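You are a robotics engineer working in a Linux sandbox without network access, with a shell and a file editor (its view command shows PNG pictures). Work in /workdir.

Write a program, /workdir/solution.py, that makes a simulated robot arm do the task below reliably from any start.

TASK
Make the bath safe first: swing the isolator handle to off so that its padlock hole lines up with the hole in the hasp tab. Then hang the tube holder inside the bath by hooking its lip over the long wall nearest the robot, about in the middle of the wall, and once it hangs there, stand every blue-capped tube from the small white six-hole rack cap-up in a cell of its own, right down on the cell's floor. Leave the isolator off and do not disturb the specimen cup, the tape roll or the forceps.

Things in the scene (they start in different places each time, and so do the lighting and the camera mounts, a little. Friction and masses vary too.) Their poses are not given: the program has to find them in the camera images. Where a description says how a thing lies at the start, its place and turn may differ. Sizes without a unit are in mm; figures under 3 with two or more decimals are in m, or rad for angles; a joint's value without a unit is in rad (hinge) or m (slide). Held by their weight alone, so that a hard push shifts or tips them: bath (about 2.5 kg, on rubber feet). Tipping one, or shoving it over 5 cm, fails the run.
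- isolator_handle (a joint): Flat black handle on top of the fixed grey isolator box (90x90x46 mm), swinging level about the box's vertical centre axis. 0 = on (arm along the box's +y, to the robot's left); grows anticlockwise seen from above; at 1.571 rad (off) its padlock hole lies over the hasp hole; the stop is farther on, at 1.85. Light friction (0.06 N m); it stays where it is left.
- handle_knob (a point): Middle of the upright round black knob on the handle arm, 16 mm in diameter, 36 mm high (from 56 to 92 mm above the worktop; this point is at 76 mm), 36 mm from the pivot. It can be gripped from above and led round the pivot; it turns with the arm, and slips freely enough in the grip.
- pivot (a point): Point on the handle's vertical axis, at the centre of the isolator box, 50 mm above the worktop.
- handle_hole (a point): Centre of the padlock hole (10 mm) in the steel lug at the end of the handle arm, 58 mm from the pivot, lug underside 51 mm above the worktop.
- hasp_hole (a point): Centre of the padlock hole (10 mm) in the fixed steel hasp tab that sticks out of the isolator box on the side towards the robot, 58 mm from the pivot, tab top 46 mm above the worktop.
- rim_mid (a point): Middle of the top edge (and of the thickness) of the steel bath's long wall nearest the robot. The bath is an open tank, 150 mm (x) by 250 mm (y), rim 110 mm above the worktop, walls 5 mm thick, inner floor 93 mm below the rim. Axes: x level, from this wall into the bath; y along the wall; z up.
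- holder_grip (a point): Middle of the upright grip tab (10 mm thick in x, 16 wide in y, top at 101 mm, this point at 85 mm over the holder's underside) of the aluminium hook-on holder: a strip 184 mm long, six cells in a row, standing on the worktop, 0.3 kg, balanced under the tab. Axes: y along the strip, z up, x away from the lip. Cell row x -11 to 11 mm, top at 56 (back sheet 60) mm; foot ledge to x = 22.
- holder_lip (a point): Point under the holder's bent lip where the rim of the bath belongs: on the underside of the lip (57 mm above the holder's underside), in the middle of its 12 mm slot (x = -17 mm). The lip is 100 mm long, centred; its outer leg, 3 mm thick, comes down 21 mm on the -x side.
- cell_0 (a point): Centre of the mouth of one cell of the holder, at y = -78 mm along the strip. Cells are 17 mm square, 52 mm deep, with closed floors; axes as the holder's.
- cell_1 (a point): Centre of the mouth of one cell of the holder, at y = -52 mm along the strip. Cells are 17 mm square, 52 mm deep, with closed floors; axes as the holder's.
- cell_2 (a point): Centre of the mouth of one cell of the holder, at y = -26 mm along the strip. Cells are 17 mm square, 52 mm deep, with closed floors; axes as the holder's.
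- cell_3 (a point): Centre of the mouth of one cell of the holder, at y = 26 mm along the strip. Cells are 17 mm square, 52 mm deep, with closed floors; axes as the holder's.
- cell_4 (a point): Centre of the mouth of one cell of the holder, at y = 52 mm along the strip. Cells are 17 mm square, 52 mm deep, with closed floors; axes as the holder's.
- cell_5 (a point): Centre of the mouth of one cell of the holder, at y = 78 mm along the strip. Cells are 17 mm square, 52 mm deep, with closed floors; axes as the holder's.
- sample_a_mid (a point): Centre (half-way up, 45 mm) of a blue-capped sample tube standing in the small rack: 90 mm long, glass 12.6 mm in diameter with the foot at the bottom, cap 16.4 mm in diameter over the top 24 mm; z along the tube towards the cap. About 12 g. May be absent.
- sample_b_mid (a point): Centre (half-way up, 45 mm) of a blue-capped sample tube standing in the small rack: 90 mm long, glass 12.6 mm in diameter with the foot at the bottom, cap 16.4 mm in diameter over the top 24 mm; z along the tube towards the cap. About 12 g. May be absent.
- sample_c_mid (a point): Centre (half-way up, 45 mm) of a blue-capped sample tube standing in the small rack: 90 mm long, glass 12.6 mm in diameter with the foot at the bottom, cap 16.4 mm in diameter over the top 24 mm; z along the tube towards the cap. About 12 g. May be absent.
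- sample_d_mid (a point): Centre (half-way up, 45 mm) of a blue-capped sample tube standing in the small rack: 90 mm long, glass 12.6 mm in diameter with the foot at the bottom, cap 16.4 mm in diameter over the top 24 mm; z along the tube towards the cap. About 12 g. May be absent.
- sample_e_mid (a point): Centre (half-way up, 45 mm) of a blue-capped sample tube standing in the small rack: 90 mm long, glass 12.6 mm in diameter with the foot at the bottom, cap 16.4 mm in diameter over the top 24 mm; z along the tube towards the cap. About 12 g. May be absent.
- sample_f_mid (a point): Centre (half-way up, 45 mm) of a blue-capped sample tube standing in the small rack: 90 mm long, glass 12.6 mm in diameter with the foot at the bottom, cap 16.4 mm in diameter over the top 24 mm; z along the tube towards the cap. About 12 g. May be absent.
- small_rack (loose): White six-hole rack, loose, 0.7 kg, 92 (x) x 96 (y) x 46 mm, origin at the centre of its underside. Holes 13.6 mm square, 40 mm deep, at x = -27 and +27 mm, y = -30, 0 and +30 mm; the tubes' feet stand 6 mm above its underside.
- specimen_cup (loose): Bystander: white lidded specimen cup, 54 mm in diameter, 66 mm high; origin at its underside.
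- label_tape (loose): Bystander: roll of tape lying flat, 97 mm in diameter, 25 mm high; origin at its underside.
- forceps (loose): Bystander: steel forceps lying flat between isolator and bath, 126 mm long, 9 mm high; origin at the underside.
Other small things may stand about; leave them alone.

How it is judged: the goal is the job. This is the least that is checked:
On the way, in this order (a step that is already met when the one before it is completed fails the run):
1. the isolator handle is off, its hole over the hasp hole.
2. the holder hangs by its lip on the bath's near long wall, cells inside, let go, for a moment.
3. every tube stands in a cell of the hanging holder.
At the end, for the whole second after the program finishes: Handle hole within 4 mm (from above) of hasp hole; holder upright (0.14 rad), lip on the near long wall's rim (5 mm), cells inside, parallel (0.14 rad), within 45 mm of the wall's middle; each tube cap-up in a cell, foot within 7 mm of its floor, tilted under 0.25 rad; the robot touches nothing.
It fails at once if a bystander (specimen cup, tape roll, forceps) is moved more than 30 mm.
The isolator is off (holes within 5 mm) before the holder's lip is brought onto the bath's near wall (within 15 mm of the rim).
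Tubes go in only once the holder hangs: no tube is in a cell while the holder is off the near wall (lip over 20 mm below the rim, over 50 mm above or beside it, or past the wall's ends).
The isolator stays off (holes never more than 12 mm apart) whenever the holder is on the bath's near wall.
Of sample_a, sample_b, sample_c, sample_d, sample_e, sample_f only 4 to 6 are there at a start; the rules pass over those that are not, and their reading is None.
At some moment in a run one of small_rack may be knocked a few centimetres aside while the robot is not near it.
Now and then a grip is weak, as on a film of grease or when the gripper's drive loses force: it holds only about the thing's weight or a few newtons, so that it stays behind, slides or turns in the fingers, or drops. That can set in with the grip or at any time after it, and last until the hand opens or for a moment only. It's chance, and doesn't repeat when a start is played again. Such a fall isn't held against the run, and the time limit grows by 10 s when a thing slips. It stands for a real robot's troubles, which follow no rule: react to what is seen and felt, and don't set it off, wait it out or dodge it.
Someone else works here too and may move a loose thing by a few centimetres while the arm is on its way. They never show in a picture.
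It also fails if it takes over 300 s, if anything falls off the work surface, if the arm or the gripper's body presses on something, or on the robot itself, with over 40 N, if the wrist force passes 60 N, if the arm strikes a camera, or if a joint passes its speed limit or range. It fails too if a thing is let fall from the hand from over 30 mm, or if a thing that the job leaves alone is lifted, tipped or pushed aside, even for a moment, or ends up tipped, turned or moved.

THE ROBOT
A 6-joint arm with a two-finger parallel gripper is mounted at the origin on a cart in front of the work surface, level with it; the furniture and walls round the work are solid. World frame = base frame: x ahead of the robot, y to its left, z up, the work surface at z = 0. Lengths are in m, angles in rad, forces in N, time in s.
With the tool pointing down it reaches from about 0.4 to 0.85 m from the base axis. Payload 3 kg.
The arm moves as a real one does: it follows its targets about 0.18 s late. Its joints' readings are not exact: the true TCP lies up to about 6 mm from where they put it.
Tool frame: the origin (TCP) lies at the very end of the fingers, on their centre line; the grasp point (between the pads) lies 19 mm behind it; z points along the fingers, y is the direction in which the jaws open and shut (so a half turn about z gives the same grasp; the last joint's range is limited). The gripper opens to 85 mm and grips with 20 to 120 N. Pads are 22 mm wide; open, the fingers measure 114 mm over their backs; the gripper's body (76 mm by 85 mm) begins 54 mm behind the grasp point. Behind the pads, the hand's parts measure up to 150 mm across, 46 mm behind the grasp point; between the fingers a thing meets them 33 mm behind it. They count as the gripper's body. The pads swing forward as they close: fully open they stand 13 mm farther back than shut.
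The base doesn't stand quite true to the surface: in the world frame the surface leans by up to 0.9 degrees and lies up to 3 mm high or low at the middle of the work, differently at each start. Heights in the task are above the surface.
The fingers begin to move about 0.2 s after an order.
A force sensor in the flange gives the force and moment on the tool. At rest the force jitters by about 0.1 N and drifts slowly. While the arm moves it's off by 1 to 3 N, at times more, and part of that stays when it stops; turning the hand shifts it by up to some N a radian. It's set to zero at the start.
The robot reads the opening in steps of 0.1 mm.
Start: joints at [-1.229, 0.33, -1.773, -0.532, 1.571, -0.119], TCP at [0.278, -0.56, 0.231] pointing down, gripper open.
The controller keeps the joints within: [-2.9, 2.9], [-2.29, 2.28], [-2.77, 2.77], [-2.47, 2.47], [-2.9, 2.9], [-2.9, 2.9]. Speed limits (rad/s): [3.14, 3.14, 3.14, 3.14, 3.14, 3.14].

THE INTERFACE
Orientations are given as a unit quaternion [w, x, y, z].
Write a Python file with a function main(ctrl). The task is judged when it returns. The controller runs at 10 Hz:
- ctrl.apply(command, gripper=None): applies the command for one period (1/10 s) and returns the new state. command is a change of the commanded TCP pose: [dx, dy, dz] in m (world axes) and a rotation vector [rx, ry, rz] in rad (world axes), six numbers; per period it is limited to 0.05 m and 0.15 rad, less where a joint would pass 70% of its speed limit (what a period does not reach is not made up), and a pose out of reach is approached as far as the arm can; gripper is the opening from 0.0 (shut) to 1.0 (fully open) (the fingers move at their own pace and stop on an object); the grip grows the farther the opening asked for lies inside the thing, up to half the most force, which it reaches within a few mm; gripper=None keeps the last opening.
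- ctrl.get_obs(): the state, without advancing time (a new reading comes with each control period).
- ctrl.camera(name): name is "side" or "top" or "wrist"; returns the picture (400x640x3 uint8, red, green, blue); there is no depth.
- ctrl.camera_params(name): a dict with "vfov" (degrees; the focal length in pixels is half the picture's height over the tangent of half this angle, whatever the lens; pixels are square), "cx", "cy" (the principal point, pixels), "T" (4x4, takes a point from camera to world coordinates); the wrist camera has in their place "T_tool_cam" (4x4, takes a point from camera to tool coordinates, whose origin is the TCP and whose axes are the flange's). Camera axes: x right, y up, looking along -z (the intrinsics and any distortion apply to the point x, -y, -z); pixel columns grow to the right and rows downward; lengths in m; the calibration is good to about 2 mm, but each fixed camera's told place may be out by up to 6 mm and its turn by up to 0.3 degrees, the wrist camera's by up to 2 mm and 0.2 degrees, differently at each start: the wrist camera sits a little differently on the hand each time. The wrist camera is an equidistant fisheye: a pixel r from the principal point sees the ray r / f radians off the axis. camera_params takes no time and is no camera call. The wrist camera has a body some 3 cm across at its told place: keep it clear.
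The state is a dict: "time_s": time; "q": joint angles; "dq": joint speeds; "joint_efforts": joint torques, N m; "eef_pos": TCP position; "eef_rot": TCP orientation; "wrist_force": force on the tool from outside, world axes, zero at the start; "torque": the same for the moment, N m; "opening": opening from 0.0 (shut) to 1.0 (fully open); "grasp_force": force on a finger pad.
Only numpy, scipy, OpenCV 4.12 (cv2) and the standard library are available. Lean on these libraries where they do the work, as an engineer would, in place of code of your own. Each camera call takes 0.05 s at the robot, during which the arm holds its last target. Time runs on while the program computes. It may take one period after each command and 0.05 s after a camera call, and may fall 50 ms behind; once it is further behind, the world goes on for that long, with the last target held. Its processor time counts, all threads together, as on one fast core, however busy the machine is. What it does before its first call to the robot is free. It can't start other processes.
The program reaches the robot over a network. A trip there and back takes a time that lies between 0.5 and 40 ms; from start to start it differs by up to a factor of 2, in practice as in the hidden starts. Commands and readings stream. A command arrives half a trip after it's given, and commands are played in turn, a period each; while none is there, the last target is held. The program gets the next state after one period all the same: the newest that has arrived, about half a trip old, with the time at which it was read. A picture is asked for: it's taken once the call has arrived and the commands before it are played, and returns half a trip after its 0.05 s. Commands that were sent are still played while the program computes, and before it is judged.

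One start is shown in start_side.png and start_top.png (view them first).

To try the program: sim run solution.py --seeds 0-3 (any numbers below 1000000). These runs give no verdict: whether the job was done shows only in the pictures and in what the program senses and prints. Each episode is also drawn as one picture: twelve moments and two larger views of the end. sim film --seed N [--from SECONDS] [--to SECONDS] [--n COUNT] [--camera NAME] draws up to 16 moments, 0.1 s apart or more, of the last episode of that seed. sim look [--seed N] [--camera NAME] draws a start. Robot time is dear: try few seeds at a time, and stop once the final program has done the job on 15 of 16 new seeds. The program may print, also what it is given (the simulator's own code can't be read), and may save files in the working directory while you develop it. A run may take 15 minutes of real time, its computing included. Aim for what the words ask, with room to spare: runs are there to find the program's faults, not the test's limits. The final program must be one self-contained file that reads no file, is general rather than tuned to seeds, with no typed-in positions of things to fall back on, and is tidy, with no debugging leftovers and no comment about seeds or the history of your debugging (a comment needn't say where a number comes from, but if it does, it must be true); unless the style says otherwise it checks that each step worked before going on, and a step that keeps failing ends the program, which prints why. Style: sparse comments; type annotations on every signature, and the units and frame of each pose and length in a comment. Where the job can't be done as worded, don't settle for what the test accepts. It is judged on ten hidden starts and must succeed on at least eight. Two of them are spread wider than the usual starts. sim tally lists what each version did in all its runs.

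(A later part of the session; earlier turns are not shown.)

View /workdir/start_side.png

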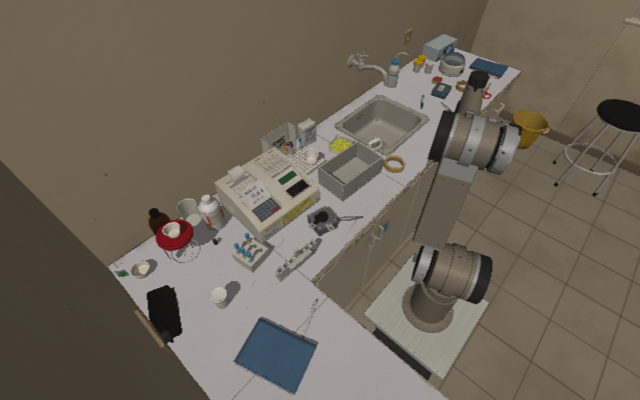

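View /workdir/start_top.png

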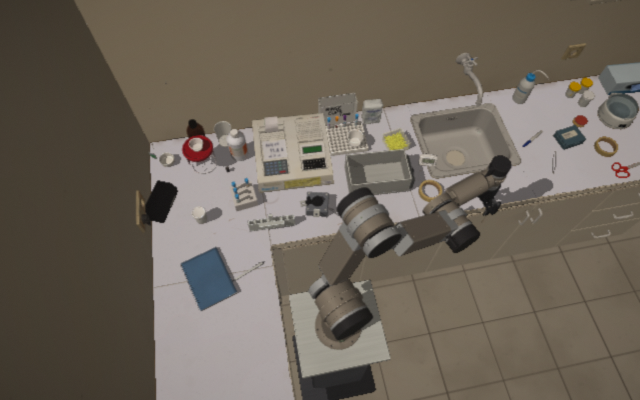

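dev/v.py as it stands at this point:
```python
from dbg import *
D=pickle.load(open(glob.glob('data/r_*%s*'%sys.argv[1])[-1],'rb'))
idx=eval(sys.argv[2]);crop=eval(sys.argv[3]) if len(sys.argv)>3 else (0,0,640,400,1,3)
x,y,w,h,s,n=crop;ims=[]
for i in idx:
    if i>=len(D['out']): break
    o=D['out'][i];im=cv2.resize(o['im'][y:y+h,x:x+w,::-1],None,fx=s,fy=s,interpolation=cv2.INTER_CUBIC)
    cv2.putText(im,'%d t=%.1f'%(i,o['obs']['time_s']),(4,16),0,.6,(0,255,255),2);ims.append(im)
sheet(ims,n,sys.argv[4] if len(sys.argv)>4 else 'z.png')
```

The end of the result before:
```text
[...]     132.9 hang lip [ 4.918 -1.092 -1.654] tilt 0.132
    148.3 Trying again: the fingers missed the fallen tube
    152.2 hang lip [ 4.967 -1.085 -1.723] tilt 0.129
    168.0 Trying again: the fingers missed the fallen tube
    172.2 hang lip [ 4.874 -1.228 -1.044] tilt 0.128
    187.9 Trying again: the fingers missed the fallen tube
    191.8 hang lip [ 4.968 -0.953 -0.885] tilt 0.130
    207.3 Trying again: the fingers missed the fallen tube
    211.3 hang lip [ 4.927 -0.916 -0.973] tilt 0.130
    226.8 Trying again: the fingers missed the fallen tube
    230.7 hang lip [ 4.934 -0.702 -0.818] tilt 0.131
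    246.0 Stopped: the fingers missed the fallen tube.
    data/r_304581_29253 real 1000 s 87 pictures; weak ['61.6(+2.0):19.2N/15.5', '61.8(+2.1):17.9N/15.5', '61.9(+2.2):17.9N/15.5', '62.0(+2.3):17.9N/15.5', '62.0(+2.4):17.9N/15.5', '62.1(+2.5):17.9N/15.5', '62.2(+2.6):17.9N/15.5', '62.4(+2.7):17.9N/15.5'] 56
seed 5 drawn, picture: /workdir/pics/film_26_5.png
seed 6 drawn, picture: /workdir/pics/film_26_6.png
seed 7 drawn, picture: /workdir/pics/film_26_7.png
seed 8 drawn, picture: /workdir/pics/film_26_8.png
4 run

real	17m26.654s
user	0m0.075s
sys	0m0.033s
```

```bash
cd /workdir && rm -f data/r_304581_29253.pkl; tail -n 16 data/r_117011_28846.txt | cut -c1-170; echo; tail -n 32 data/r_261749_28897.txt | cut -c1-170; echo; grep -A14 -m1 '^10[0-9].*TUBE' data/r_304581_29253.txt | cut -c1-170; python3 dev/v.py 380940_28692.pkl "[18,26,27,28,30,31,32]"; python3 dev/v.py 117011_28846.pkl "range(29,35)" "(0,0,640,400,1,3)" z2.png
```

View /workdir/z.png

View /workdir/z2.png

View /workdir/pics/film_26_8.png

```text
100.5 #59 TUBE [26] [486.2 -303.2 246.4 | -0.014 0.135 -0.051] 0.90 in tool [0.5 -0.0 -0.3 | -0.008 0.003 -0.000]
100.5 #60 FOOT [26] [486.2 -303.2 246.4 | -0.014 0.135 -0.051] 0.50 
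100.5 #61 HOLDER [26] [461.6 -277.5 60.0 | -0.006 0.131 -0.053] 0.90 
102.5 feel True peak 1.6/4 left [-0.109  0.102 -0.246]
104.0 feel True peak 1.5/6 left [-0.239 -0.013 -0.43 ]
107.7 #62 RACK [27] [599.4 336.5 6.2 | 0.007 0.002 -0.235] 0.74 
107.7 #63 CAP [27] [626.1 330.0 92.2 | 0.007 0.002 -0.235] 1.00 
109.2 feel True peak 1.6/6 left [-0.106  0.081 -0.347]
114.1 #64 CAP [28] [484.3 -329.7 250.1 | -0.006 0.132 -0.053] 1.00 
114.1 #65 TUBE [28] [484.3 -329.7 250.1 | -0.009 0.138 -0.053] 0.90 in tool [0.3 0.0 0.3 | -0.003 0.007 -0.000]
114.1 #66 FOOT [28] [484.3 -329.7 250.1 | -0.009 0.138 -0.053] 0.45 
114.1 #67 HOLDER [28] [461.4 -277.1 58.3 | -0.005 0.130 -0.052] 0.91 
116.1 feel True peak 2.0/4 left [ 0.043 -0.045  0.001]
117.5 feel True peak 1.4/6 left [-0.083 -0.134 -0.203]
127.9 #68 TUBE [33, 34] [585.6 -36.7 13.6 | -1.503 -0.001 3.071] 0.50 in tool [30.5 -41.9 -189.5 | -1.502 -0.001 3.071]
131.3 weak ['69.8(+1.5):14.7N/15.6', '69.9(+1.6):0.7N/16.2']

96.2 #57 HOLDER [25] [530.3 -260.8 53.7 | 0.005 0.112 -0.121] 0.91 
98.2 feel True peak 1.6/4 left [-0.036  0.098 -0.224]
99.6 feel True peak 1.2/6 left [-0.098  0.029 -0.395]
103.2 #58 RACK [26] [569.8 300.9 9.1 | 0.010 -0.006 0.044] 0.82 
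103.2 #59 CAP [26] [596.3 301.5 95.2 | 0.010 -0.006 0.044] 1.00 
104.8 feel True peak 0.8/6 left [-0.057  0.002 -0.32 ]
109.1 #60 CAP [27] [545.8 -316.1 244.0 | 0.004 0.111 -0.121] 1.00 
109.1 #61 TUBE [27] [545.8 -316.0 244.0 | 0.004 0.115 -0.121] 0.85 in tool [0.6 0.0 0.2 | -0.000 0.004 -0.000]
109.1 #62 FOOT [27] [545.8 -316.0 244.0 | 0.004 0.115 -0.121] 0.40 
109.1 #63 HOLDER [27] [530.1 -261.1 53.8 | 0.005 0.110 -0.122] 0.94 
111.1 feel True peak 2.4/4 left [-0.051  0.044 -0.204]
112.5 feel True peak 2.2/6 left [-0.132 -0.01  -0.396]
122.4 #64 TUBE [32, 33] [525.6 251.8 124.7 | -0.323 0.015 2.449] 0.89 in tool [17.5 -110.4 -78.6 | -0.323 0.015 2.449]
125.7 #65 TUBE [32, 33, 34] [525.5 252.1 126.0 | -0.314 0.017 2.448] 0.73 in tool [17.3 -110.1 -77.4 | -0.313 0.016 2.448]
127.4 feel True peak 1.5/5 left [-0.176  0.381 -0.445]
128.7 feel True peak 0.7/3 left [-0.175  0.369 -0.189]
134.1 #66 CAP [35] [540.7 -341.6 243.6 | 0.006 0.111 -0.122] 0.72 
134.1 #67 TUBE [35] [540.7 -341.6 243.6 | 0.011 0.110 -0.122] 0.71 in tool [-0.1 -0.1 -0.3 | -0.308 -0.001 0.000]
134.1 #68 FOOT [35] [540.7 -341.6 243.6 | 0.011 0.110 -0.122] 0.55 
134.1 #69 HOLDER [35] [529.7 -263.2 55.8 | 0.004 0.110 -0.120] 0.86 
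136.1 feel True peak 1.3/4 left [-0.05   0.036 -0.291]
137.5 feel True peak 1.6/6 left [-0.07   0.049 -0.487]
140.5 #70 HOLDER [36] [531.7 -260.7 52.3 | 0.004 0.111 -0.123] 0.90 
140.5 hang lip [ 4.937 -0.755 -1.967] tilt 0.132
140.5 #71 CAP [36] [533.8 -343.0 135.2 | 0.014 0.124 -0.123] 0.94 
140.5 #72 CAP [36] [537.3 -315.8 135.3 | 0.010 0.123 -0.123] 1.00 
140.5 #73 CAP [36] [540.7 -289.5 135.4 | 0.004 0.123 -0.123] 0.97 
140.5 #74 CAP [36] [547.3 -238.3 135.6 | -0.001 0.125 -0.123] 0.97 
140.5 #75 CAP [36] [550.0 -212.2 135.7 | 0.002 0.121 -0.123] 1.00 
140.5 #76 CAP [36] [554.1 -184.9 135.9 | 0.001 0.128 -0.123] 1.00 
140.5 Done: the isolator is off, the holder hangs and every tube stands in a cell.
140.5 weak ['56.5(+1.8):7.0N/16.0', '56.6(+1.9):0.8N/16.2', '80.2(+0.6):7.7N/16.0', '80.2(+0.7):7.4N/16.0', '80.3(+0.8):7.5N/16.0', '80.5(+0.9):7.2N/16.0', '80.5(+1.0):6.

104.3 #52 TUBE [28, 29] [550.5 -319.0 27.9 | -1.583 0.001 -2.870] 0.76 in tool [25.2 -49.6 -174.9 | -1.583 0.000 -2.870]
108.7 #53 TUBE [28, 29, 30] [549.9 -318.8 28.5 | -1.571 0.000 -2.879] 0.56 in tool [24.6 -49.5 -174.3 | -1.570 0.000 -2.879]
109.2 feel False peak 19.1/5 left [ -2.117   0.381 -33.032]
109.6 Trying again: the fingers missed the fallen tube
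113.5 #54 HOLDER [31] [485.7 -270.8 54.0 | -0.012 0.125 0.153] 0.91 
113.5 hang lip [ 4.967 -1.122 -1.639] tilt 0.132
113.5 #55 CAP [31] [505.7 -342.5 138.4 | -0.012 0.125 0.153] 0.23 
113.5 #56 CAP [31] [499.1 -323.8 138.7 | -0.012 0.129 0.153] 0.44 
113.5 #57 CAP [31] [504.2 -292.8 137.2 | -0.015 0.142 0.152] 1.00 
113.5 #58 CAP [31] [496.1 -242.3 136.6 | -0.015 0.139 0.152] 1.00 
113.5 #59 CAP [31] [484.2 -216.9 137.2 | -0.012 0.125 0.153] 0.08 
113.5 #60 CAP [31] [487.6 -189.7 135.9 | -0.013 0.142 0.152] 1.00 
123.7 #61 TUBE [36, 37] [550.5 -319.0 27.8 | -1.590 0.000 -2.870] 0.79 in tool [25.5 -49.3 -175.0 | -1.589 0.001 -2.870]
128.0 #62 TUBE [36, 37, 38] [550.0 -319.0 28.3 | -1.582 0.000 -2.878] 0.56 in tool [24.9 -49.2 -174.4 | -1.581 0.000 -2.879]
128.5 feel False peak 18.7/5 left [ -2.055   0.39  -33.11 ]
```

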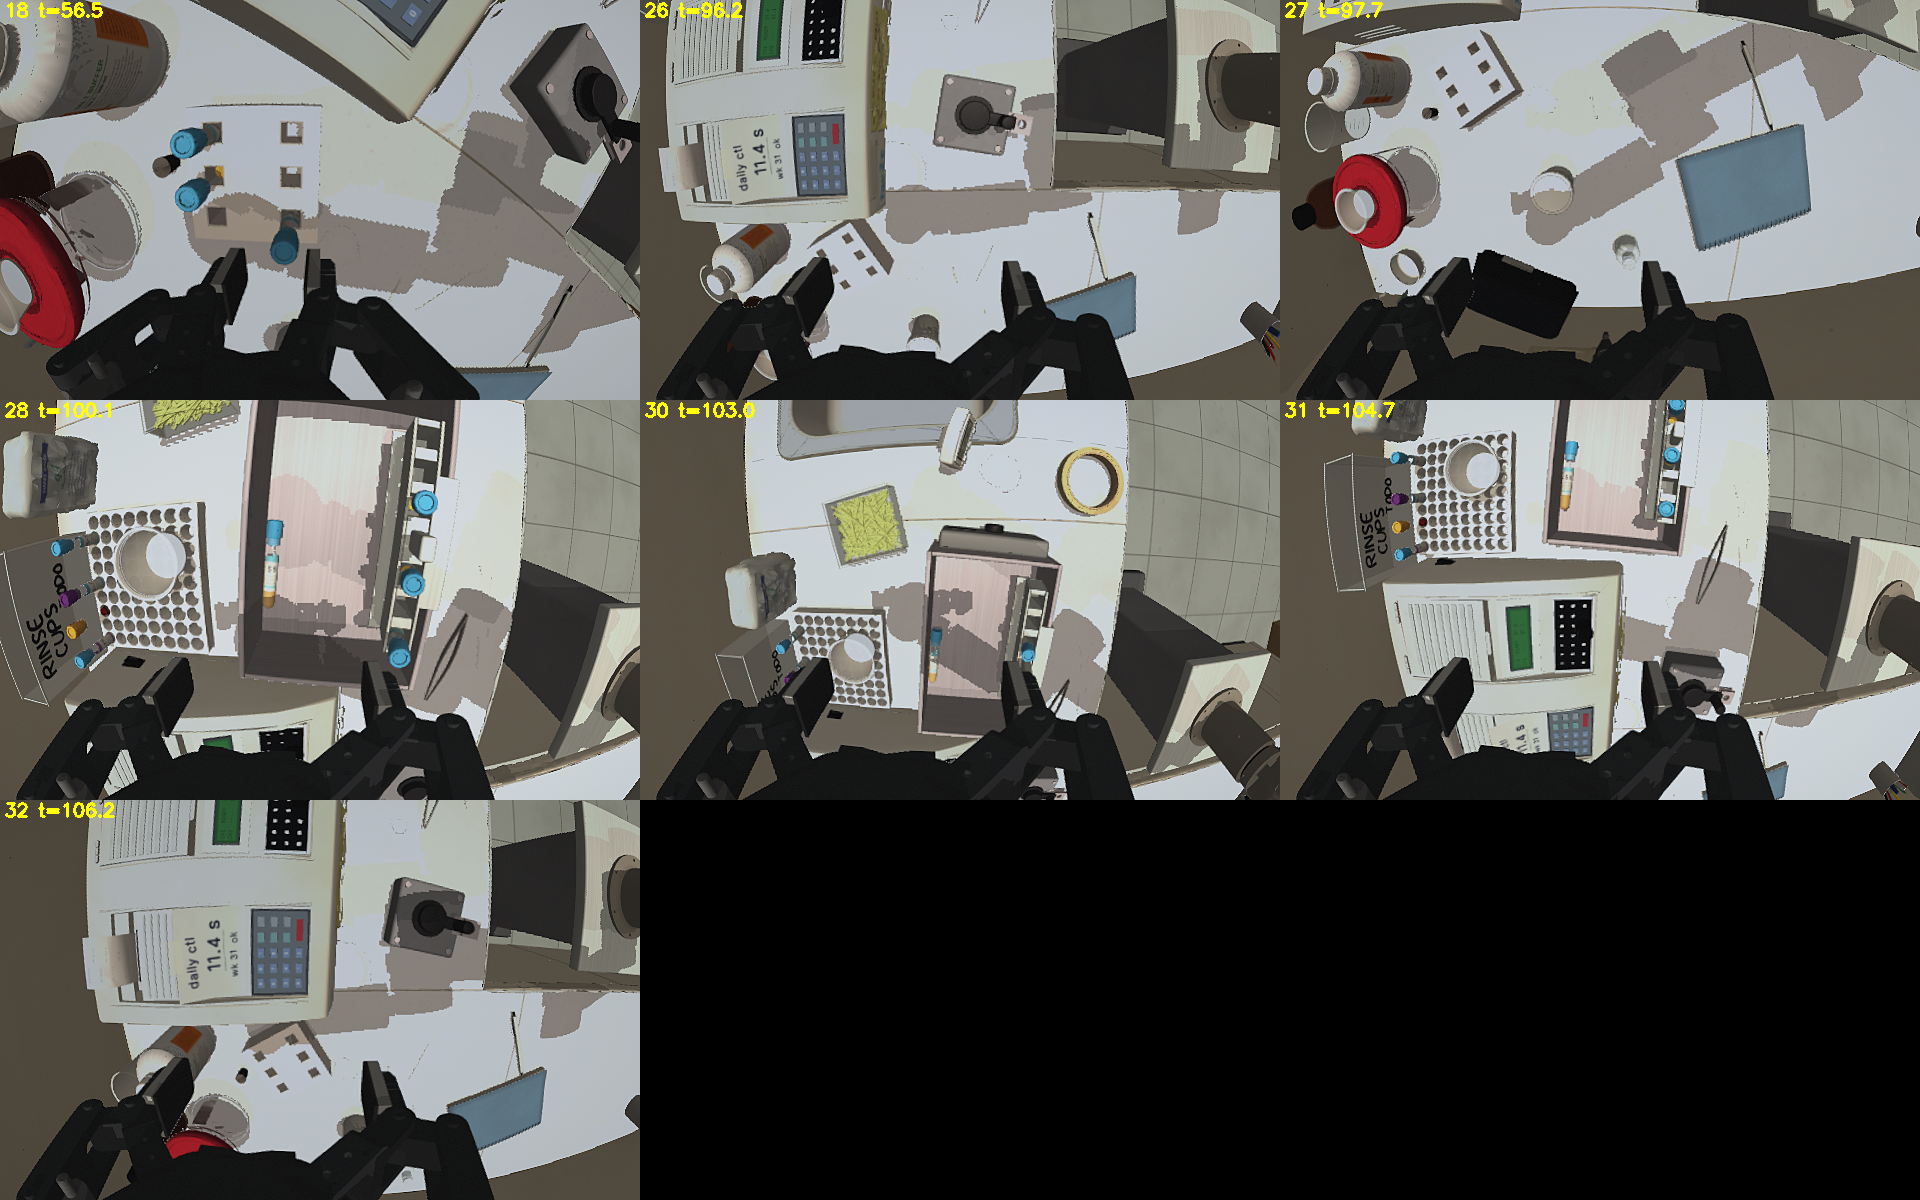

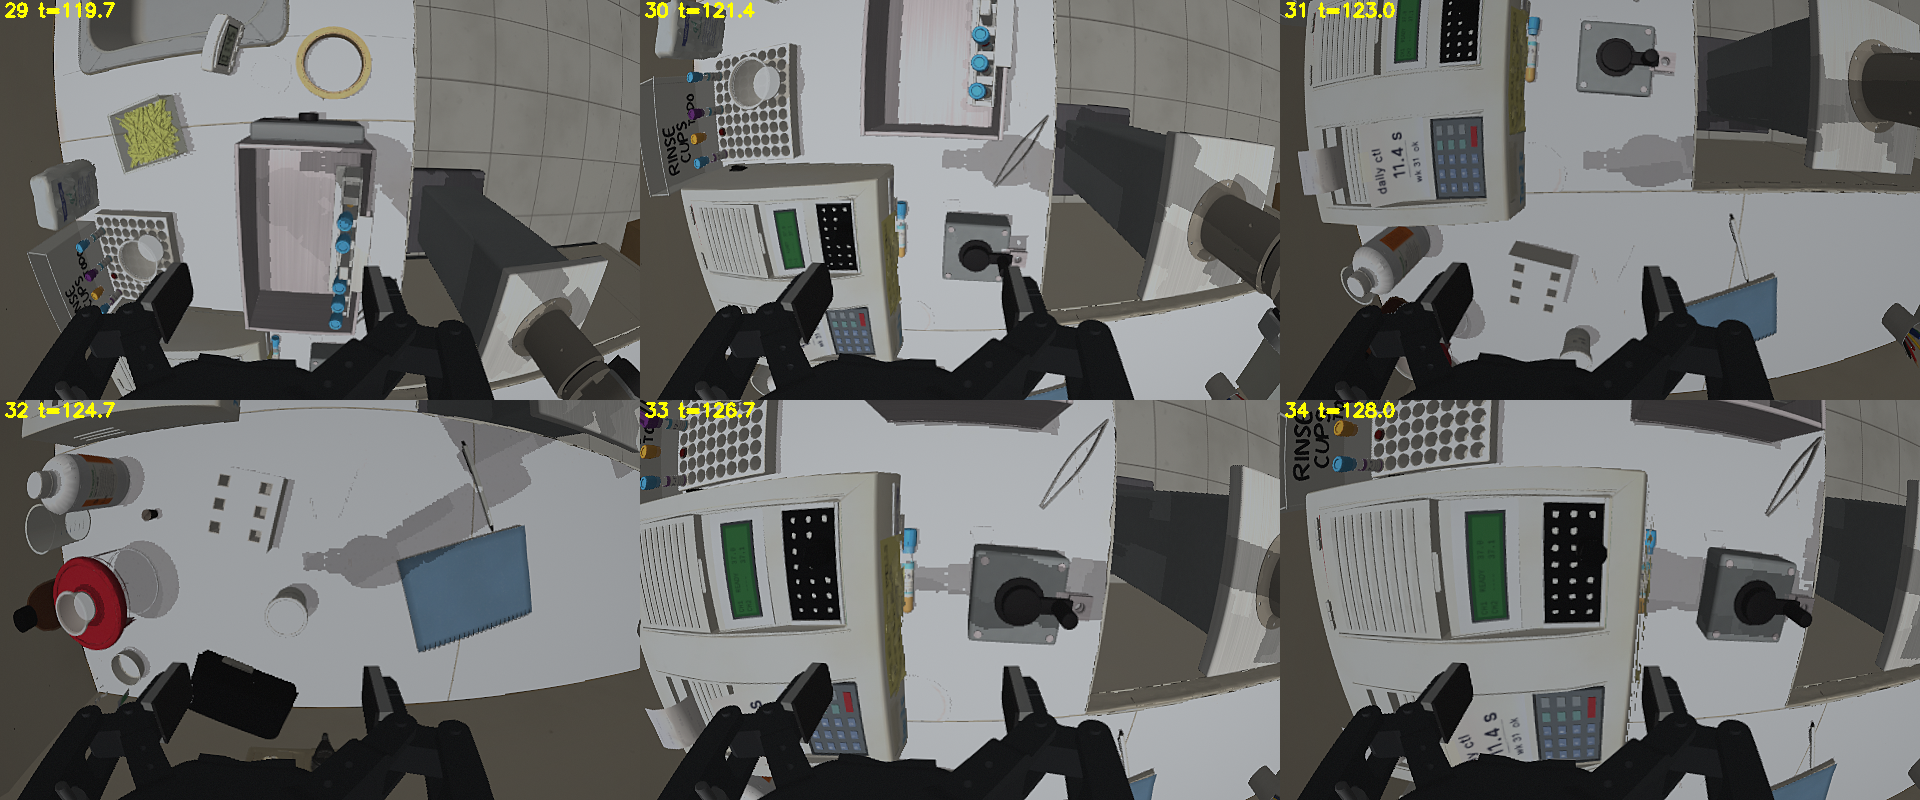

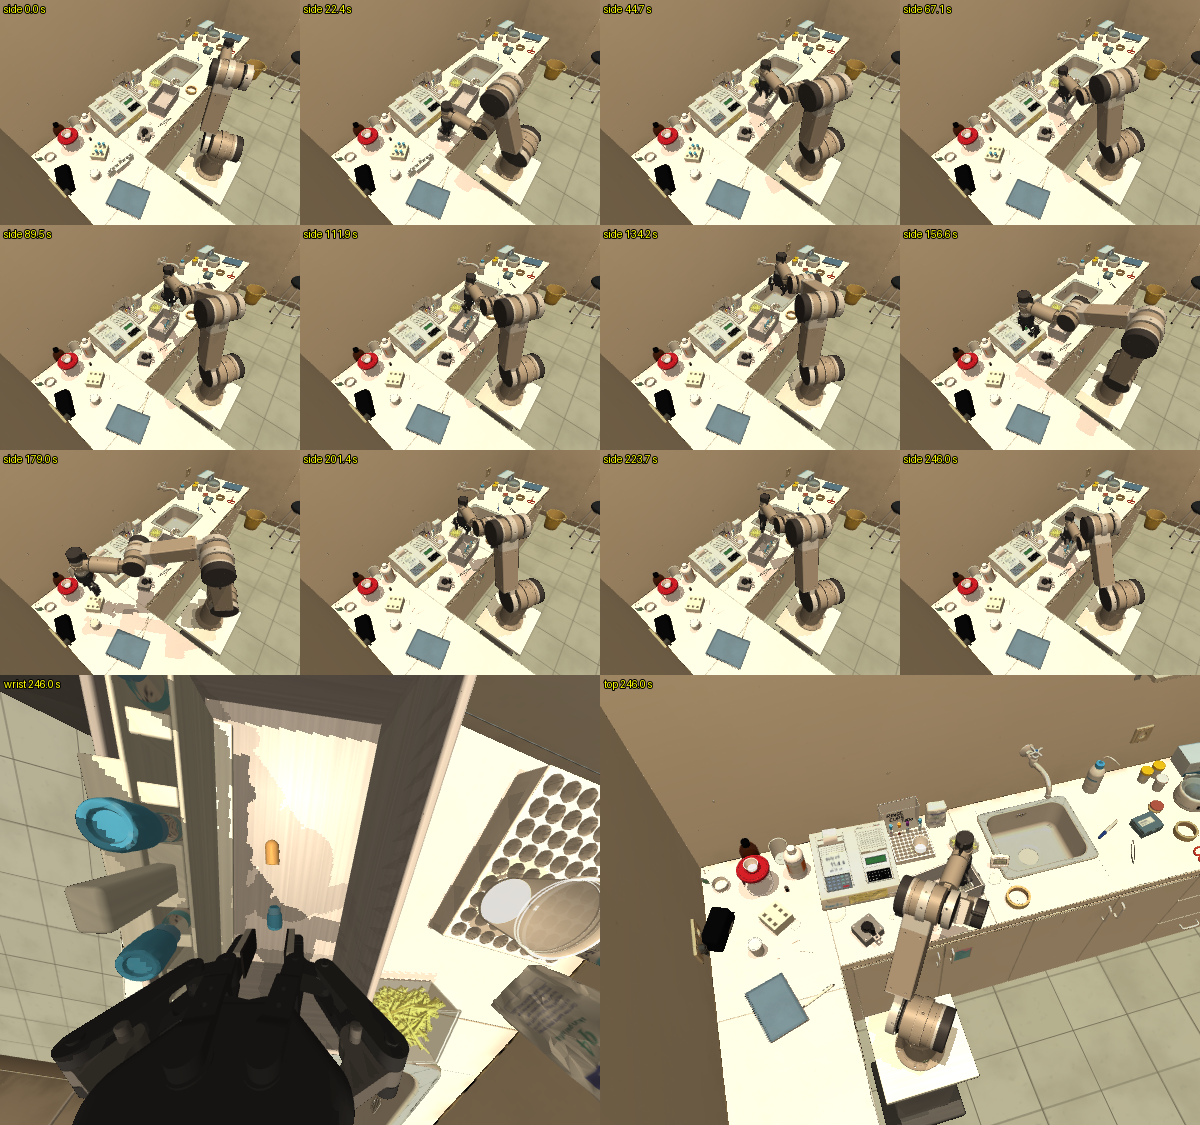

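```bash
cd /workdir && ls dev data/*.txt | head -60; sed -n '/^# -* the job/,$p' dev/task.py
```

```text
data/r_117011_28846.txt
data/r_145192_26955.txt
data/r_261749_28897.txt
data/r_304581_29253.txt
data/r_336343_26827.txt
data/r_336343_27650.txt
data/r_336343_28018.txt
data/r_380940_27627.txt
data/r_380940_28692.txt
data/r_400383_26826.txt
data/r_400383_27476.txt
data/r_933497_26955.txt
data/r_975494_27613.txt
data/r_975494_28016.txt

dev:
dbg.py
exp1.py
exp2.py
f.py
lib.py
mk.sh
p0.py
p1.py
p2.py
run.py
run2.py
sol.py
t1.py
t10.py
t11.py
t12.py
t2.py
t3.py
t4.py
t5.py
t6.py
t7.py
t8.py
t9.py
tail.py
task.py
tr.py
v.py
vis.py
# ---------------------------------------------------------------- the job

WORK_XS, WORK_YS = (0.28, 0.78), (-0.55, 0.6)  # m, world frame: the stretch of worktop within reach
HALF_TURN = np.arange(-np.pi / 2, np.pi / 2, 0.05)
SURE = 0.55  # support from which a fit is believed

CLEAR_EMPTY, CLEAR_HOLDER, CLEAR_TUBE = 0.2, 0.215, 0.245  # m, heights of the TCP for crossing the worktop
PASSING_GAP = 0.032  # m between the pads, to pass over a knob, tab or cap

KNOB_RADIUS = 0.036  # m from the pivot
HANDLE_OFF = np.pi / 2
KNOB_PLAY = 0.01  # by which the handle trails the fingers

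ALONG_STRIP = pointing_down((0, 0, 0), -np.pi / 2)  # the hand with its jaws along x and its camera towards -y
TAB_GRIP = shifted(ALONG_STRIP, UP * 0.068)  # TCP in the holder's frame
LIP = np.array([-0.017, 0, 0.057])  # m, holder frame
RIM = np.array([-0.0725, 0, 0.11])  # m, bath frame: middle of the near long wall's top
HOOKED_LEAN = 0.128  # let go on the rim, the holder tips about its lower edge until its lip catches
BATH_FLOOR = 0.017  # m above the worktop
CELL_TOP, CELL_DEPTH = 0.056, 0.052  # m

CAP_HEIGHT = 0.08  # m from a tube's foot to the origin of its frame
CAP_GRIP = shifted(ALONG_STRIP, UP * -0.013)  # TCP in the tube's frame
SLANT = np.pi / 4  # of the hand against a tube that it picks up lying
SQUEEZE_GAP = 0.0135  # m, asked for on a cap
RACK_CAPS = np.c_[RACK_HOLES * MM, np.full(len(RACK_HOLES), 0.006 + CAP_HEIGHT)]  # m, rack frame


class Failure(Exception):
    """A step did not work."""


class Stuck(Exception):
    """A step did not work, and trying again could do harm."""


def persist(step: Callable[[], Any], tries: int = 4) -> Any:
    """Repeat a step until it works; the last failure is passed on."""
    for left in reversed(range(tries)):
        try:
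            return step()
        except Failure as failure:
            if not left:
                raise
            print(f"Trying again: {failure}")


def believed(fit: Fit, name: str, support: float = SURE) -> Array:
    if fit.support < support:
        raise Failure(f"the {name} cannot be made out")
    return fit.frame


def handle_pose(isolator: Array, angle: float) -> Array:
    return isolator @ turned(np.pi / 2 + angle) @ pose((KNOB_RADIUS, 0, 0))


def facing_aside(frame: Array, grip: Array) -> Array:
    """Of a pose and its half turn, the one whose grip (TCP in its frame) puts the camera more to the right."""
    return min(frame, frame @ turned(np.pi), key=lambda f: abs(wrap(yaw_of(f @ grip) - bearing(f) + 1.1)))


def cap_stands(view: View, cap: Array, play: float) -> bool:
    """Whether the picture shows a cap within some play (m, sideways) of a pose."""
    fit = track([view], CAP, cap, (play, play, 0, 0, 0, 0), (0.002, 0.002, 0.001, 0.02, 0.02, 1e-4))
    return fit.support > 0.5 and sample(view.blue, view.project(fit.frame[:3, 3])[None, None])[0, 0] > 0.5


class Job:
    """The steps of the task, and the latest poses of the things."""

    def __init__(self, ctrl: Any) -> None:
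        self.arm = Arm(ctrl)
        self.bath = self.isolator = self.holder = self.rack = np.eye(4)
        self.clearing = np.eye(4)  # where the holder stood, and the worktop is free once it is gone
        self.waiting: list[int] = []  # holes of the rack with a tube in them
        self.filled: set[int] = set()  # cells with a tube in them, by their y in mm

    def run(self) -> None:
        persist(self.survey, 2)
        persist(self.calibrate, 2)
        persist(self.switch_off)
        persist(self.hang_holder, 6)
        self.load_holder()

    # ---- finding things

    def sweep(self, x: float = 0.52) -> list[View]:
        """Pictures of the whole stretch of worktop, from a line x m ahead of the base."""
        views = []
        for y in (-0.37, -0.11, 0.15, 0.41):
            self.arm.travel(pointing_down((x, y, 0.3), -np.pi / 2), CLEAR_EMPTY, JAW_SPAN)
            views.append(self.arm.look())
        return views

    def survey(self) -> None:
        plan = Plan(self.sweep(), WORK_XS, WORK_YS)
        self.bath = believed(plan.find(BATH, 0.11, HALF_TURN), "bath")
        self.isolator = believed(plan.find(ISOLATOR, 0.046, np.arange(-0.8, 0.81, 0.08)), "isolator")
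        self.rack = believed(plan.find(RACK, 0.046, HALF_TURN), "rack")
        self.holder = believed(plan.find(HOLDER, 0.058, HALF_TURN), "holder")

    def calibrate(self) -> None:
        """Find how the camera sits on the hand, from pictures of the bath at three turns of the wrist."""
        views = []
        for yaw in (np.pi / 2 - 0.3, -0.15, -np.pi / 2):
            self.arm.move(pointing_down(transform(self.bath, (-0.03, 0, 0.23)), yaw))
            if not views:
                self.arm.rebase()
            views.append(self.arm.look())
        guess = Plan.around(views, self.bath, 0.22).find(BATH, 0.11, yaw_of(self.bath) + np.arange(-0.2, 0.21, 0.04))
        fit = fit_shape(views, BATH, guess.frame, reaches=(6, 4, 3, 2, 1.5, 1.5), calibrate=True)
        self.bath, self.arm.lens.mount = believed(fit, "bath", 0.8), fit.mount
        self.isolator = self.levelled(self.isolator)

    def levelled(self, frame: Array) -> Array:
        """The pose set upright on the worktop, whose lean the bath shows."""
        return shifted(self.bath @ turned(yaw_of(frame) - yaw_of(self.bath)), frame[:3, 3] - self.bath[:3, 3])

    # ---- the isolator

    def read_handle(self, yaw: float, height: float) -> float:
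        """The handle's angle, seen with the wrist at a yaw, going there by way of a height (m)."""
        over = pointing_down(transform(self.isolator, UP * 0.13), yaw) @ pose((-0.04, -0.02, 0))
        self.arm.travel(over, height, PASSING_GAP)
        views = [self.arm.look()]
        self.isolator = believed(track(views, ISOLATOR, self.isolator, (0.007, 0.007, 0.006, 0, 0, 0.05),
                                       (0.01, 0.01, 0.004, 0.003, 0.003, 0.1)), "isolator")
        guess = best_guess(views, HANDLE, [handle_pose(self.isolator, a) for a in np.arange(-0.2, 1.95, 0.04)])
        fit = fit_shape(views, HANDLE, guess, (0.0005, 0.003, 0.0005, 0.001, 0.001, 0.05))
        x, y, _ = transform(inverse(self.isolator) @ believed(fit, "handle", 0.4), (0.01, 0, 0))
        return float(np.arctan2(-x, y))

    def switch_off(self) -> None:
        arm = self.arm

        def at_knob(angle: float, height: float) -> Array:
            return handle_pose(self.isolator, angle) @ pointing_down(UP * height, np.pi)

        start = self.read_handle(yaw_of(self.isolator) - 1.0, CLEAR_EMPTY)
        arm.move(at_knob(start, 0.102))
        arm.settle(0.05)
        if not arm.feel(at_knob(start, 0.072), 0.04, 8):
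            raise Failure("the fingers landed on the knob")
        arm.jaws(0.0159)
        rest, cruise, ramp = arm.force, max(abs(HANDLE_OFF - start), 0.4), 0.4
        for now in np.arange(PERIOD, cruise + ramp + PERIOD, PERIOD):
            arm.step(at_knob(start + (HANDLE_OFF + KNOB_PLAY - start) * progress(now, cruise, ramp), 0.072))
            if np.linalg.norm(arm.force - rest) > 35:
                break
        arm.settle(0.02)
        arm.jaws(PASSING_GAP)
        error = self.read_handle(yaw_of(self.isolator) - 0.6, 0.13) - HANDLE_OFF
        if abs(error) > 0.03:
            raise Failure(f"the handle stands {error:.2f} rad from off")

    # ---- the holder

    @property
    def hook(self) -> Array:
        """Pose of the upright holder with the middle of its lip on the middle of the rim."""
        return self.bath @ pose(RIM - LIP)

    def hangs(self) -> bool:
        local = inverse(self.bath) @ self.holder
        x, y, z = transform(local, LIP) - RIM
        return bool(abs(x) < 0.006 and abs(y) < 0.03 and abs(z) < 0.004 and tilt(local) < 0.16
                    and abs(yaw_of(local)) < 0.08)

    def over_bath(self, frame: Array) -> bool:
        x, y, _ = transform(inverse(self.bath), frame[:3, 3])
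        return bool(abs(x) < 0.09 and abs(y) < 0.14)

    def find_holder(self) -> None:
        """Look at the standing holder from above, and search for it if it is not where it was."""
        self.arm.travel(self.holder @ shifted(TAB_GRIP, (0, 0.04, 0.11)), CLEAR_EMPTY, PASSING_GAP)
        fit = Plan.around([self.arm.look()], self.holder, 0.17).find(HOLDER, 0.058, HALF_TURN)
        if fit.support < 0.65:
            views = self.sweep()
            fits = [Plan(views, WORK_XS, WORK_YS, self.bath[2, 3] + level).find(HOLDER, 0.058, HALF_TURN)
                    for level in (0, BATH_FLOOR, RIM[2] - LIP[2])]
            self.holder = believed(max(fits, key=lambda f: f.support), "holder")
            raise Failure("the holder was not where it had been")
        self.holder = fit.frame
        if not self.over_bath(self.holder):
            self.clearing = self.levelled(self.holder)

    def holder_in_hand(self, view: View, held: Array) -> Array:
        """Pose of the holder in the tool frame, given the last such pose; it may have slid or turned."""
        fit = track([view], HOLDER, view.tool @ held, (0.001, 0.002, 0.002, 0, 0, 0),
                    (0.001, 0.002, 0.002, 0.006, 0.003, 0.005))
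        if fit.support < 0.7:
            tab = pose(UP * 0.085)
            guesses = [view.tool @ held @ tab @ pose(-UP * slide, (roll, 0, 0)) @ inverse(tab)
                       for slide in np.arange(0, 0.031, 0.004) for roll in np.arange(-0.4, 0.41, 0.05)]
            guess = best_guess([view], HOLDER, guesses, 2.5)
            other = track([view], HOLDER, guess, (0.001, 0.004, 0.004, 0.04, 0, 0),
                          (0.001, 0.005, 0.005, 0.05, 0.003, 0.005))
            fit = max(fit, other, key=lambda f: f.support)
        return inverse(view.tool) @ believed(fit, "holder in the hand", 0.45)

    def lift_holder(self) -> Array:
        """Grip the tab and lift the holder a little; returns its pose in the tool frame."""
        arm = self.arm
        arm.travel(self.holder @ shifted(TAB_GRIP, UP * 0.045), 0, PASSING_GAP)
        self.holder = believed(track([arm.look()], HOLDER, self.holder, (0.003, 0.003, 0, 0, 0, 0.02),
                                     (0.01, 0.01, 0.001, 0.005, 0.005, 0.05)), "holder")
        grip = self.holder @ TAB_GRIP
        if not arm.feel(grip, 0.045, 8):
            raise Failure("the fingers landed on the holder")
        arm.jaws(0)
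        try:
            if not 0.007 < arm.gap < 0.012:
                raise Failure("the fingers missed the holder's tab")
            arm.move(shifted(grip, UP * 0.015))
            held = self.holder_in_hand(arm.look(), inverse(TAB_GRIP))
            slip = difference(np.eye(4), TAB_GRIP @ held)
            if abs(slip[2]) > 0.003 or abs(slip[3]) > 0.04 or arm.state["grasp_force"] < 20:
                raise Failure("the holder slips in the fingers")
        except Failure:
            arm.feel(grip, 0.02, 6)
            arm.jaws(PASSING_GAP)
            raise
        return held

    def hook_on(self, held: Array) -> None:
        """Carry the holder, held at a pose in the tool frame, to the bath and lower its lip onto the rim."""
        arm = self.arm

        def lost() -> bool:
            return arm.gap < 0.005

        def at(inward: float, above: float) -> Array:
            return self.hook @ pose((inward, 0, above)) @ inverse(held)

        def lower() -> None:
            nonlocal held
            if not arm.travel(at(0.003, 0.08), CLEAR_HOLDER, speed=0.35, stop=lost):
                return
            view = arm.look()
            if lost():
                return
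            held = self.holder_in_hand(view, held)
            fit = track([view], BATH, self.bath, blockers=[(view.tool @ held, HOLDER.boxes)])
            self.bath = believed(fit, "bath", 0.75)
            arm.move(at(0.003, 0.068))
            if not (arm.feel(at(0, 0.027), 0.05, 6) and arm.feel(at(0.001, 0.004), 0.035, 6)) and not lost():
                raise Failure("the holder does not slip over the wall")
            arm.feel(at(0.002, -0.003), 0.008, 2)

        try:
            persist(lower, 3)
        except Failure as failure:
            raise Stuck(failure) from None
        arm.jaws(0.038)
        x, y, _ = arm.tool[:3, 3]
        self.holder = self.levelled(turned(yaw_of(arm.tool @ held), (x, y, self.clearing[2, 3])))
        if not self.over_bath(self.holder):
            raise Failure("the holder fell from the hand")

    def fit_hanging(self, views: Sequence[View], places: Sequence[float], blockers: Blockers = ()) -> Fit:
        """Fit the holder where it can hang, at one of the places along the wall (m from its middle)."""
        fits = []
        for lean in (HOOKED_LEAN, 0.09, 0.05):
            guesses = [self.hook @ pose((-0.0035, y, -0.015 * lean), (0, lean, 0)) for y in places]
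            fits.append(track(views, HOLDER, best_guess(views, HOLDER, guesses, 2.5), (0.0025, 0.004, 0.002, 0, 0, 0),
                              (0.002, 0.003, 0.001, 0.003, 0.004, 0.004), [(self.bath, BATH.boxes), *blockers]))
            if fits[-1].support > 0.75:
                break
        return max(fits, key=lambda fit: fit.support)

    def hang_holder(self) -> None:
        self.find_holder()
        self.hook_on(self.lift_holder())
        views = []
        for y in (0.0, 0.1):
            self.arm.travel(self.hook @ pointing_down((0.015, y, 0.135), -np.pi / 2), 0.18)
            views.append(self.arm.look())
        fit = self.fit_hanging(views, np.arange(-0.012, 0.013, 0.003))
        if fit.support < 0.65:
            fit = self.fit_hanging(views, np.arange(-0.033, 0.034, 0.003))
        self.holder = believed(fit, "holder on the rim", 0.65)
        if not self.hangs():
            raise Failure("the holder does not hang as it should")

    # ---- the tubes

    def find_rack(self) -> None:
        """Look at the rack from above, wherever it has been pushed, and note which holes are taken."""
        over = shifted(facing_aside(self.rack, CAP_GRIP) @ CAP_GRIP, UP * 0.21) @ pose((-0.04, 0, 0))
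        self.arm.travel(over, CLEAR_EMPTY, PASSING_GAP)
        view = self.arm.look()
        fit = Plan.around([view], self.rack, 0.13).find(RACK, 0.046, HALF_TURN)
        self.rack = facing_aside(believed(fit, "rack"), CAP_GRIP)
        if not view.sees(transform(self.rack, RACK_CAPS)).all():
            raise Failure("part of the rack is out of sight")
        self.waiting = [i for i, cap in enumerate(RACK_CAPS) if cap_stands(view, self.rack @ pose(cap), 0.002)]

    def count_tubes(self) -> int:
        self.find_rack()
        if len(self.waiting) < 4:
            raise Failure("fewer than four tubes are seen in the rack")
        return len(self.waiting)

    def tube_lost(self) -> bool:
        return self.arm.gap < SQUEEZE_GAP + 0.4 * MM

    def take_tube(self) -> None:
        """Draw the next tube out of the rack."""
        arm, cap = self.arm, pose(RACK_CAPS[self.waiting.pop(0)])
        near = np.linalg.norm(arm.target[:2, 3] - self.rack[:2, 3]) < 0.12
        arm.travel(self.rack @ cap @ shifted(CAP_GRIP, UP * 0.037), 0.13 if near else CLEAR_EMPTY, PASSING_GAP)
        views = [arm.look()]
        rack = track(views, RACK, self.rack, (0.004, 0.004, 0, 0, 0, 0.04), (0.01, 0.01, 0.001, 0.003, 0.003, 0.1))
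        tube = fit_shape(views, CAP, rack.frame @ cap, (0.002, 0.002, 0.0005, 1e-4, 1e-4, 1e-4), (4, 3, 2, 1.5))
        if rack.support < SURE or tube.support < 0.7:
            raise Failure("the rack or its tube is not where it was")
        self.rack = rack.frame
        grip = tube.frame @ CAP_GRIP
        if not arm.feel(grip, 0.04, 6):
            raise Failure("the fingers landed on a tube")
        arm.jaws(SQUEEZE_GAP)
        arm.move(shifted(grip, self.rack[:3, 2] * 0.045), speed=0.1)

    def tube_in_hand(self, view: View, held: Array) -> Array:
        """Pose of the tube in the tool frame, given the last such pose; it may have slid or turned."""
        last = view.tool @ held
        cap = best_guess([view], CAP, [last @ pose(UP * d) for d in np.arange(-0.024, 0.012, 0.001)], 0.5)
        cap = fit_shape([view], CAP, cap, (0.001, 0.0002, 0.003, 1e-4, 1e-4, 1e-4))
        if cap.support < 0.4:
            return held
        turns = [cap.frame @ pose(rotvec=(angle, 0, 0)) for angle in np.arange(-0.7, 0.7, 0.0125)]
        tube = fit_shape([view], TUBE, best_guess([view], FOOT, turns, 0.5),
                         (0.001, 0.0003, 0.002, 0.03, 0.015, 1e-4), (2, 1.5, 1.5))
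        foot = fit_shape([view], FOOT, tube.frame, np.full(6, 1e-5), (1.5,))
        return inverse(view.tool) @ (tube if foot.support > 0.3 else cap).frame

    def mouth(self, cell: int) -> Array:
        return self.holder @ pose((0, cell * MM, CELL_TOP))

    def standing(self, cell: int) -> Array:
        """Pose of a tube on a cell's floor."""
        return self.mouth(cell) @ pose(UP * (CAP_HEIGHT - CELL_DEPTH))

    def follow_holder(self, view: View, blockers: Blockers = ()) -> bool:
        """Bring the hanging holder's pose up to date; False if the picture does not show it well enough."""
        along = (inverse(self.hook) @ self.holder)[1, 3]
        tubes = [(self.standing(cell), TUBE_BOX) for cell in self.filled]
        fit = self.fit_hanging([view], [along], [*tubes, *blockers])
        if fit.support > 0.6:
            self.holder = fit.frame
        return fit.support > 0.6

    def put_tube(self, cell: int, held: Array) -> None:
        """Carry the tube, held at a pose in the tool frame, to a cell and stand it on the floor."""
        arm = self.arm

        def at(height: float, aside: float = 0.0) -> Array:
            """Pose of the TCP with the tube's foot above the cell's mouth, and aside along the strip (m)."""
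            return self.mouth(cell) @ pose((0, aside, CAP_HEIGHT + height)) @ inverse(held)

        arm.travel(at(0.055), CLEAR_TUBE, stop=self.tube_lost)
        for attempt, aside in enumerate((0, 0, 0.0025, -0.0025, 0.005, -0.005)):
            view = None if self.tube_lost() else arm.look()
            if self.tube_lost():
                raise Failure("the tube slipped from the hand")
            held = self.tube_in_hand(view, held)
            self.follow_holder(view, [(view.tool @ held, TUBE_BOX)])
            arm.move(at(0.02 if attempt else 0.055), at(0.009, aside))
            if arm.feel(at(-0.005, aside), 0.022, 4):
                arm.feel(at(0.002 - CELL_DEPTH, aside / 2), 0.055, 6)
                if self.tube_lost():
                    raise Failure("the tube slipped from the hand")
                if (inverse(self.standing(cell)) @ arm.tool @ held)[2, 3] < 0.02:
                    arm.jaws(0.028)
                    self.filled.add(cell)
                    return
            arm.move(at(0.02))
        raise Stuck("the tube does not go into its cell")

    def see_cells(self) -> None:
        """Note which cells have a tube standing in them."""
        self.arm.travel(self.hook @ pointing_down((0.02, 0.06, 0.17), -np.pi / 2), CLEAR_EMPTY, PASSING_GAP)
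        view = self.arm.look()
        if not (self.follow_holder(view) and self.hangs()):
            raise Failure("the holder is not seen hanging")
        self.filled = {cell for cell in CELL_YS if cap_stands(view, self.standing(cell), 0.005)}

    # ---- tubes that fell

    def in_cell(self, eye: Array, ray: Array) -> bool:
        """Whether a line of sight from a place (m, world frame) passes through the cap of a loaded tube."""
        return any(np.linalg.norm(np.cross(self.standing(cell)[:3, 3] - eye, ray)) < 0.012 for cell in self.filled)

    def see_stray(self, spot: Array) -> tuple[list[View], Array]:
        """Two pictures of a loose tube near a spot (m, world frame), and the tube's pose."""
        views = []
        for side in (-0.05, 0.05):
            over = pointing_down((spot[0] + side + 0.024, spot[1] + 0.045, 0.19), -np.pi / 2)
            self.arm.travel(over, 0.19, JAW_SPAN)
            views.append(self.arm.look())
        caps = [cap for cap in caps_seen_twice(*views) if np.linalg.norm(cap[:2] - spot[:2]) < 0.12
                and all(np.linalg.norm(cap - self.standing(cell)[:3, 3]) > 0.012 for cell in self.filled)]
        fits = [fit_loose_tube(views, cap) for cap in caps]
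        if not fits:
            raise Failure("the fallen tube is not there")
        return views, believed(max(fits, key=lambda fit: fit.support), "fallen tube", 0.4)

    def find_stray(self) -> tuple[list[View], Array]:
        tried: list[Array] = []
        for x in (0.52, 0.64):
            for view in self.sweep(x):
                eye = view.camera[:3, 3]
                for ray, size in view.blue_spots():
                    reach = (eye[2] - 0.015) / max(-ray[2], 0.1)
                    spot = eye + reach * ray
                    if (100 < size * (reach / MM) ** 2 < 900 and 0.33 < np.hypot(*spot[:2]) < 0.87
                            and not self.in_cell(eye, ray) and all(np.linalg.norm(spot - old) > 0.04 for old in tried)):
                        tried.append(spot)
                        with suppress(Failure):
                            return self.see_stray(spot)
        raise Stuck("a fallen tube is nowhere to be seen")

    def grip_stray(self, views: list[View], tube: Array, slant: float) -> Array:
        """Grip a loose tube's cap, the hand leaning by the slant towards that end; returns its pose in the tool frame."""
        arm = self.arm

        def grip_on(frame: Array) -> Array:
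            """The camera's side of the hand faces the foot, if the last joint allows."""
            cap, axis = frame[:3, 3], frame[:3, 2]
            if axis[2] > 0.98:
                return pointing_down(cap - UP * 0.013, yaw_of(self.rack) - np.pi / 2)
            yaw = np.arctan2(-axis[1], -axis[0])
            if abs(wrap(yaw - bearing(frame))) > 2.7:
                yaw += np.pi
            place = cap - 0.005 * axis if slant else cap - UP * (0.005 + 0.008 * axis[2])
            return pointing_down(place, yaw) @ pose(rotvec=(0, slant, 0))

        arm.travel(shifted(grip_on(tube), UP * 0.04), CLEAR_EMPTY, 0.028)
        fit = fit_shape([*views, arm.look()], TUBE, tube, (0.002, 0.002, 0.002, 0.03, 0.03, 1e-4), (4, 3, 2, 1.5))
        tube = believed(fit, "fallen tube", 0.4)
        grip = grip_on(tube)
        if arm.feel(shifted(grip, UP * 0.006), 0.03, 5):
            arm.feel(shifted(grip, -UP * (0.002 if slant else 0)), 0.008, 3)
            arm.settle(0.03)
            arm.jaws(SQUEEZE_GAP)
        if arm.gap > 0.018 or self.tube_lost():
            arm.jaws(0.028)
            raise Failure("the fingers missed the fallen tube")
        cap, axis = transform(inverse(arm.tool), tube[:3, 3]), arm.tool[:3, :3].T @ tube[:3, 2]
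        arm.move(shifted(arm.target, (tube[:3, 2] if tube[2, 2] > 0.7 else UP) * 0.045), speed=0.1)
        return pose(cap * (1, 0, 1), (0, np.arctan2(-axis[0], -axis[2]), 0)) @ inverse(ALONG_STRIP)

    def fetch_stray(self) -> Array:
        """Pick up a fallen tube so that it can be stood up; returns its pose in the tool frame."""
        arm = self.arm
        held = self.grip_stray(*self.find_stray(), 0)
        if -held[2, 2] > np.cos(SLANT + 0.1):
            return held
        # A lying tube is taken to the clearing, where there is room to grip it at a slant.
        lengthwise = self.clearing[:3, 1] * np.sign(self.clearing[1, 1])
        lying = tube_pose(transform(self.clearing, UP * 0.008), -lengthwise)
        goal = min((lying @ turned(turn) @ inverse(held) for turn in (0, np.pi)), key=lambda tool: tool[2, 2])
        if not arm.travel(shifted(goal, UP * 0.012), CLEAR_TUBE, speed=0.35, stop=self.tube_lost):
            raise Failure("the tube slipped from the hand")
        arm.settle(0.03)
        arm.feel(shifted(goal, -UP * 0.004), 0.012, 2.5)
        arm.jaws(0.028)
        return self.grip_stray(*self.see_stray(lying[:3, 3]), SLANT)

    # ---- loading

    def load_holder(self) -> None:
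        count = persist(self.count_tubes)
        # Filling towards the camera keeps the next cell in sight, and leaves the last one open to a slanted hand.
        cells = sorted([78, -78, 26, -26, 52, -52][:count], reverse=True)
        failures = 0
        while len(self.filled) < count:
            cell = next(y for y in cells if y not in self.filled)
            try:
                if self.waiting:
                    self.take_tube()
                    self.put_tube(cell, inverse(CAP_GRIP))
                else:
                    self.put_tube(cell, self.fetch_stray())
            except Failure as failure:
                failures += 1
                if failures > 8:
                    raise
                print(f"Trying again: {failure}")
                if self.over_bath(self.arm.tool):
                    persist(self.see_cells, 2)
                else:
                    persist(self.find_rack)
                    self.waiting = list(np.roll(self.waiting, failures))
            else:
                if len(self.filled) == count:
                    persist(self.see_cells, 2)


def main(ctrl: Any) -> None:
    try:
        Job(ctrl).run()
        print("Done: the isolator is off, the holder hangs and every tube stands in a cell.")
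    except (Failure, Stuck) as failure:
        print(f"Stopped: {failure}.")
```

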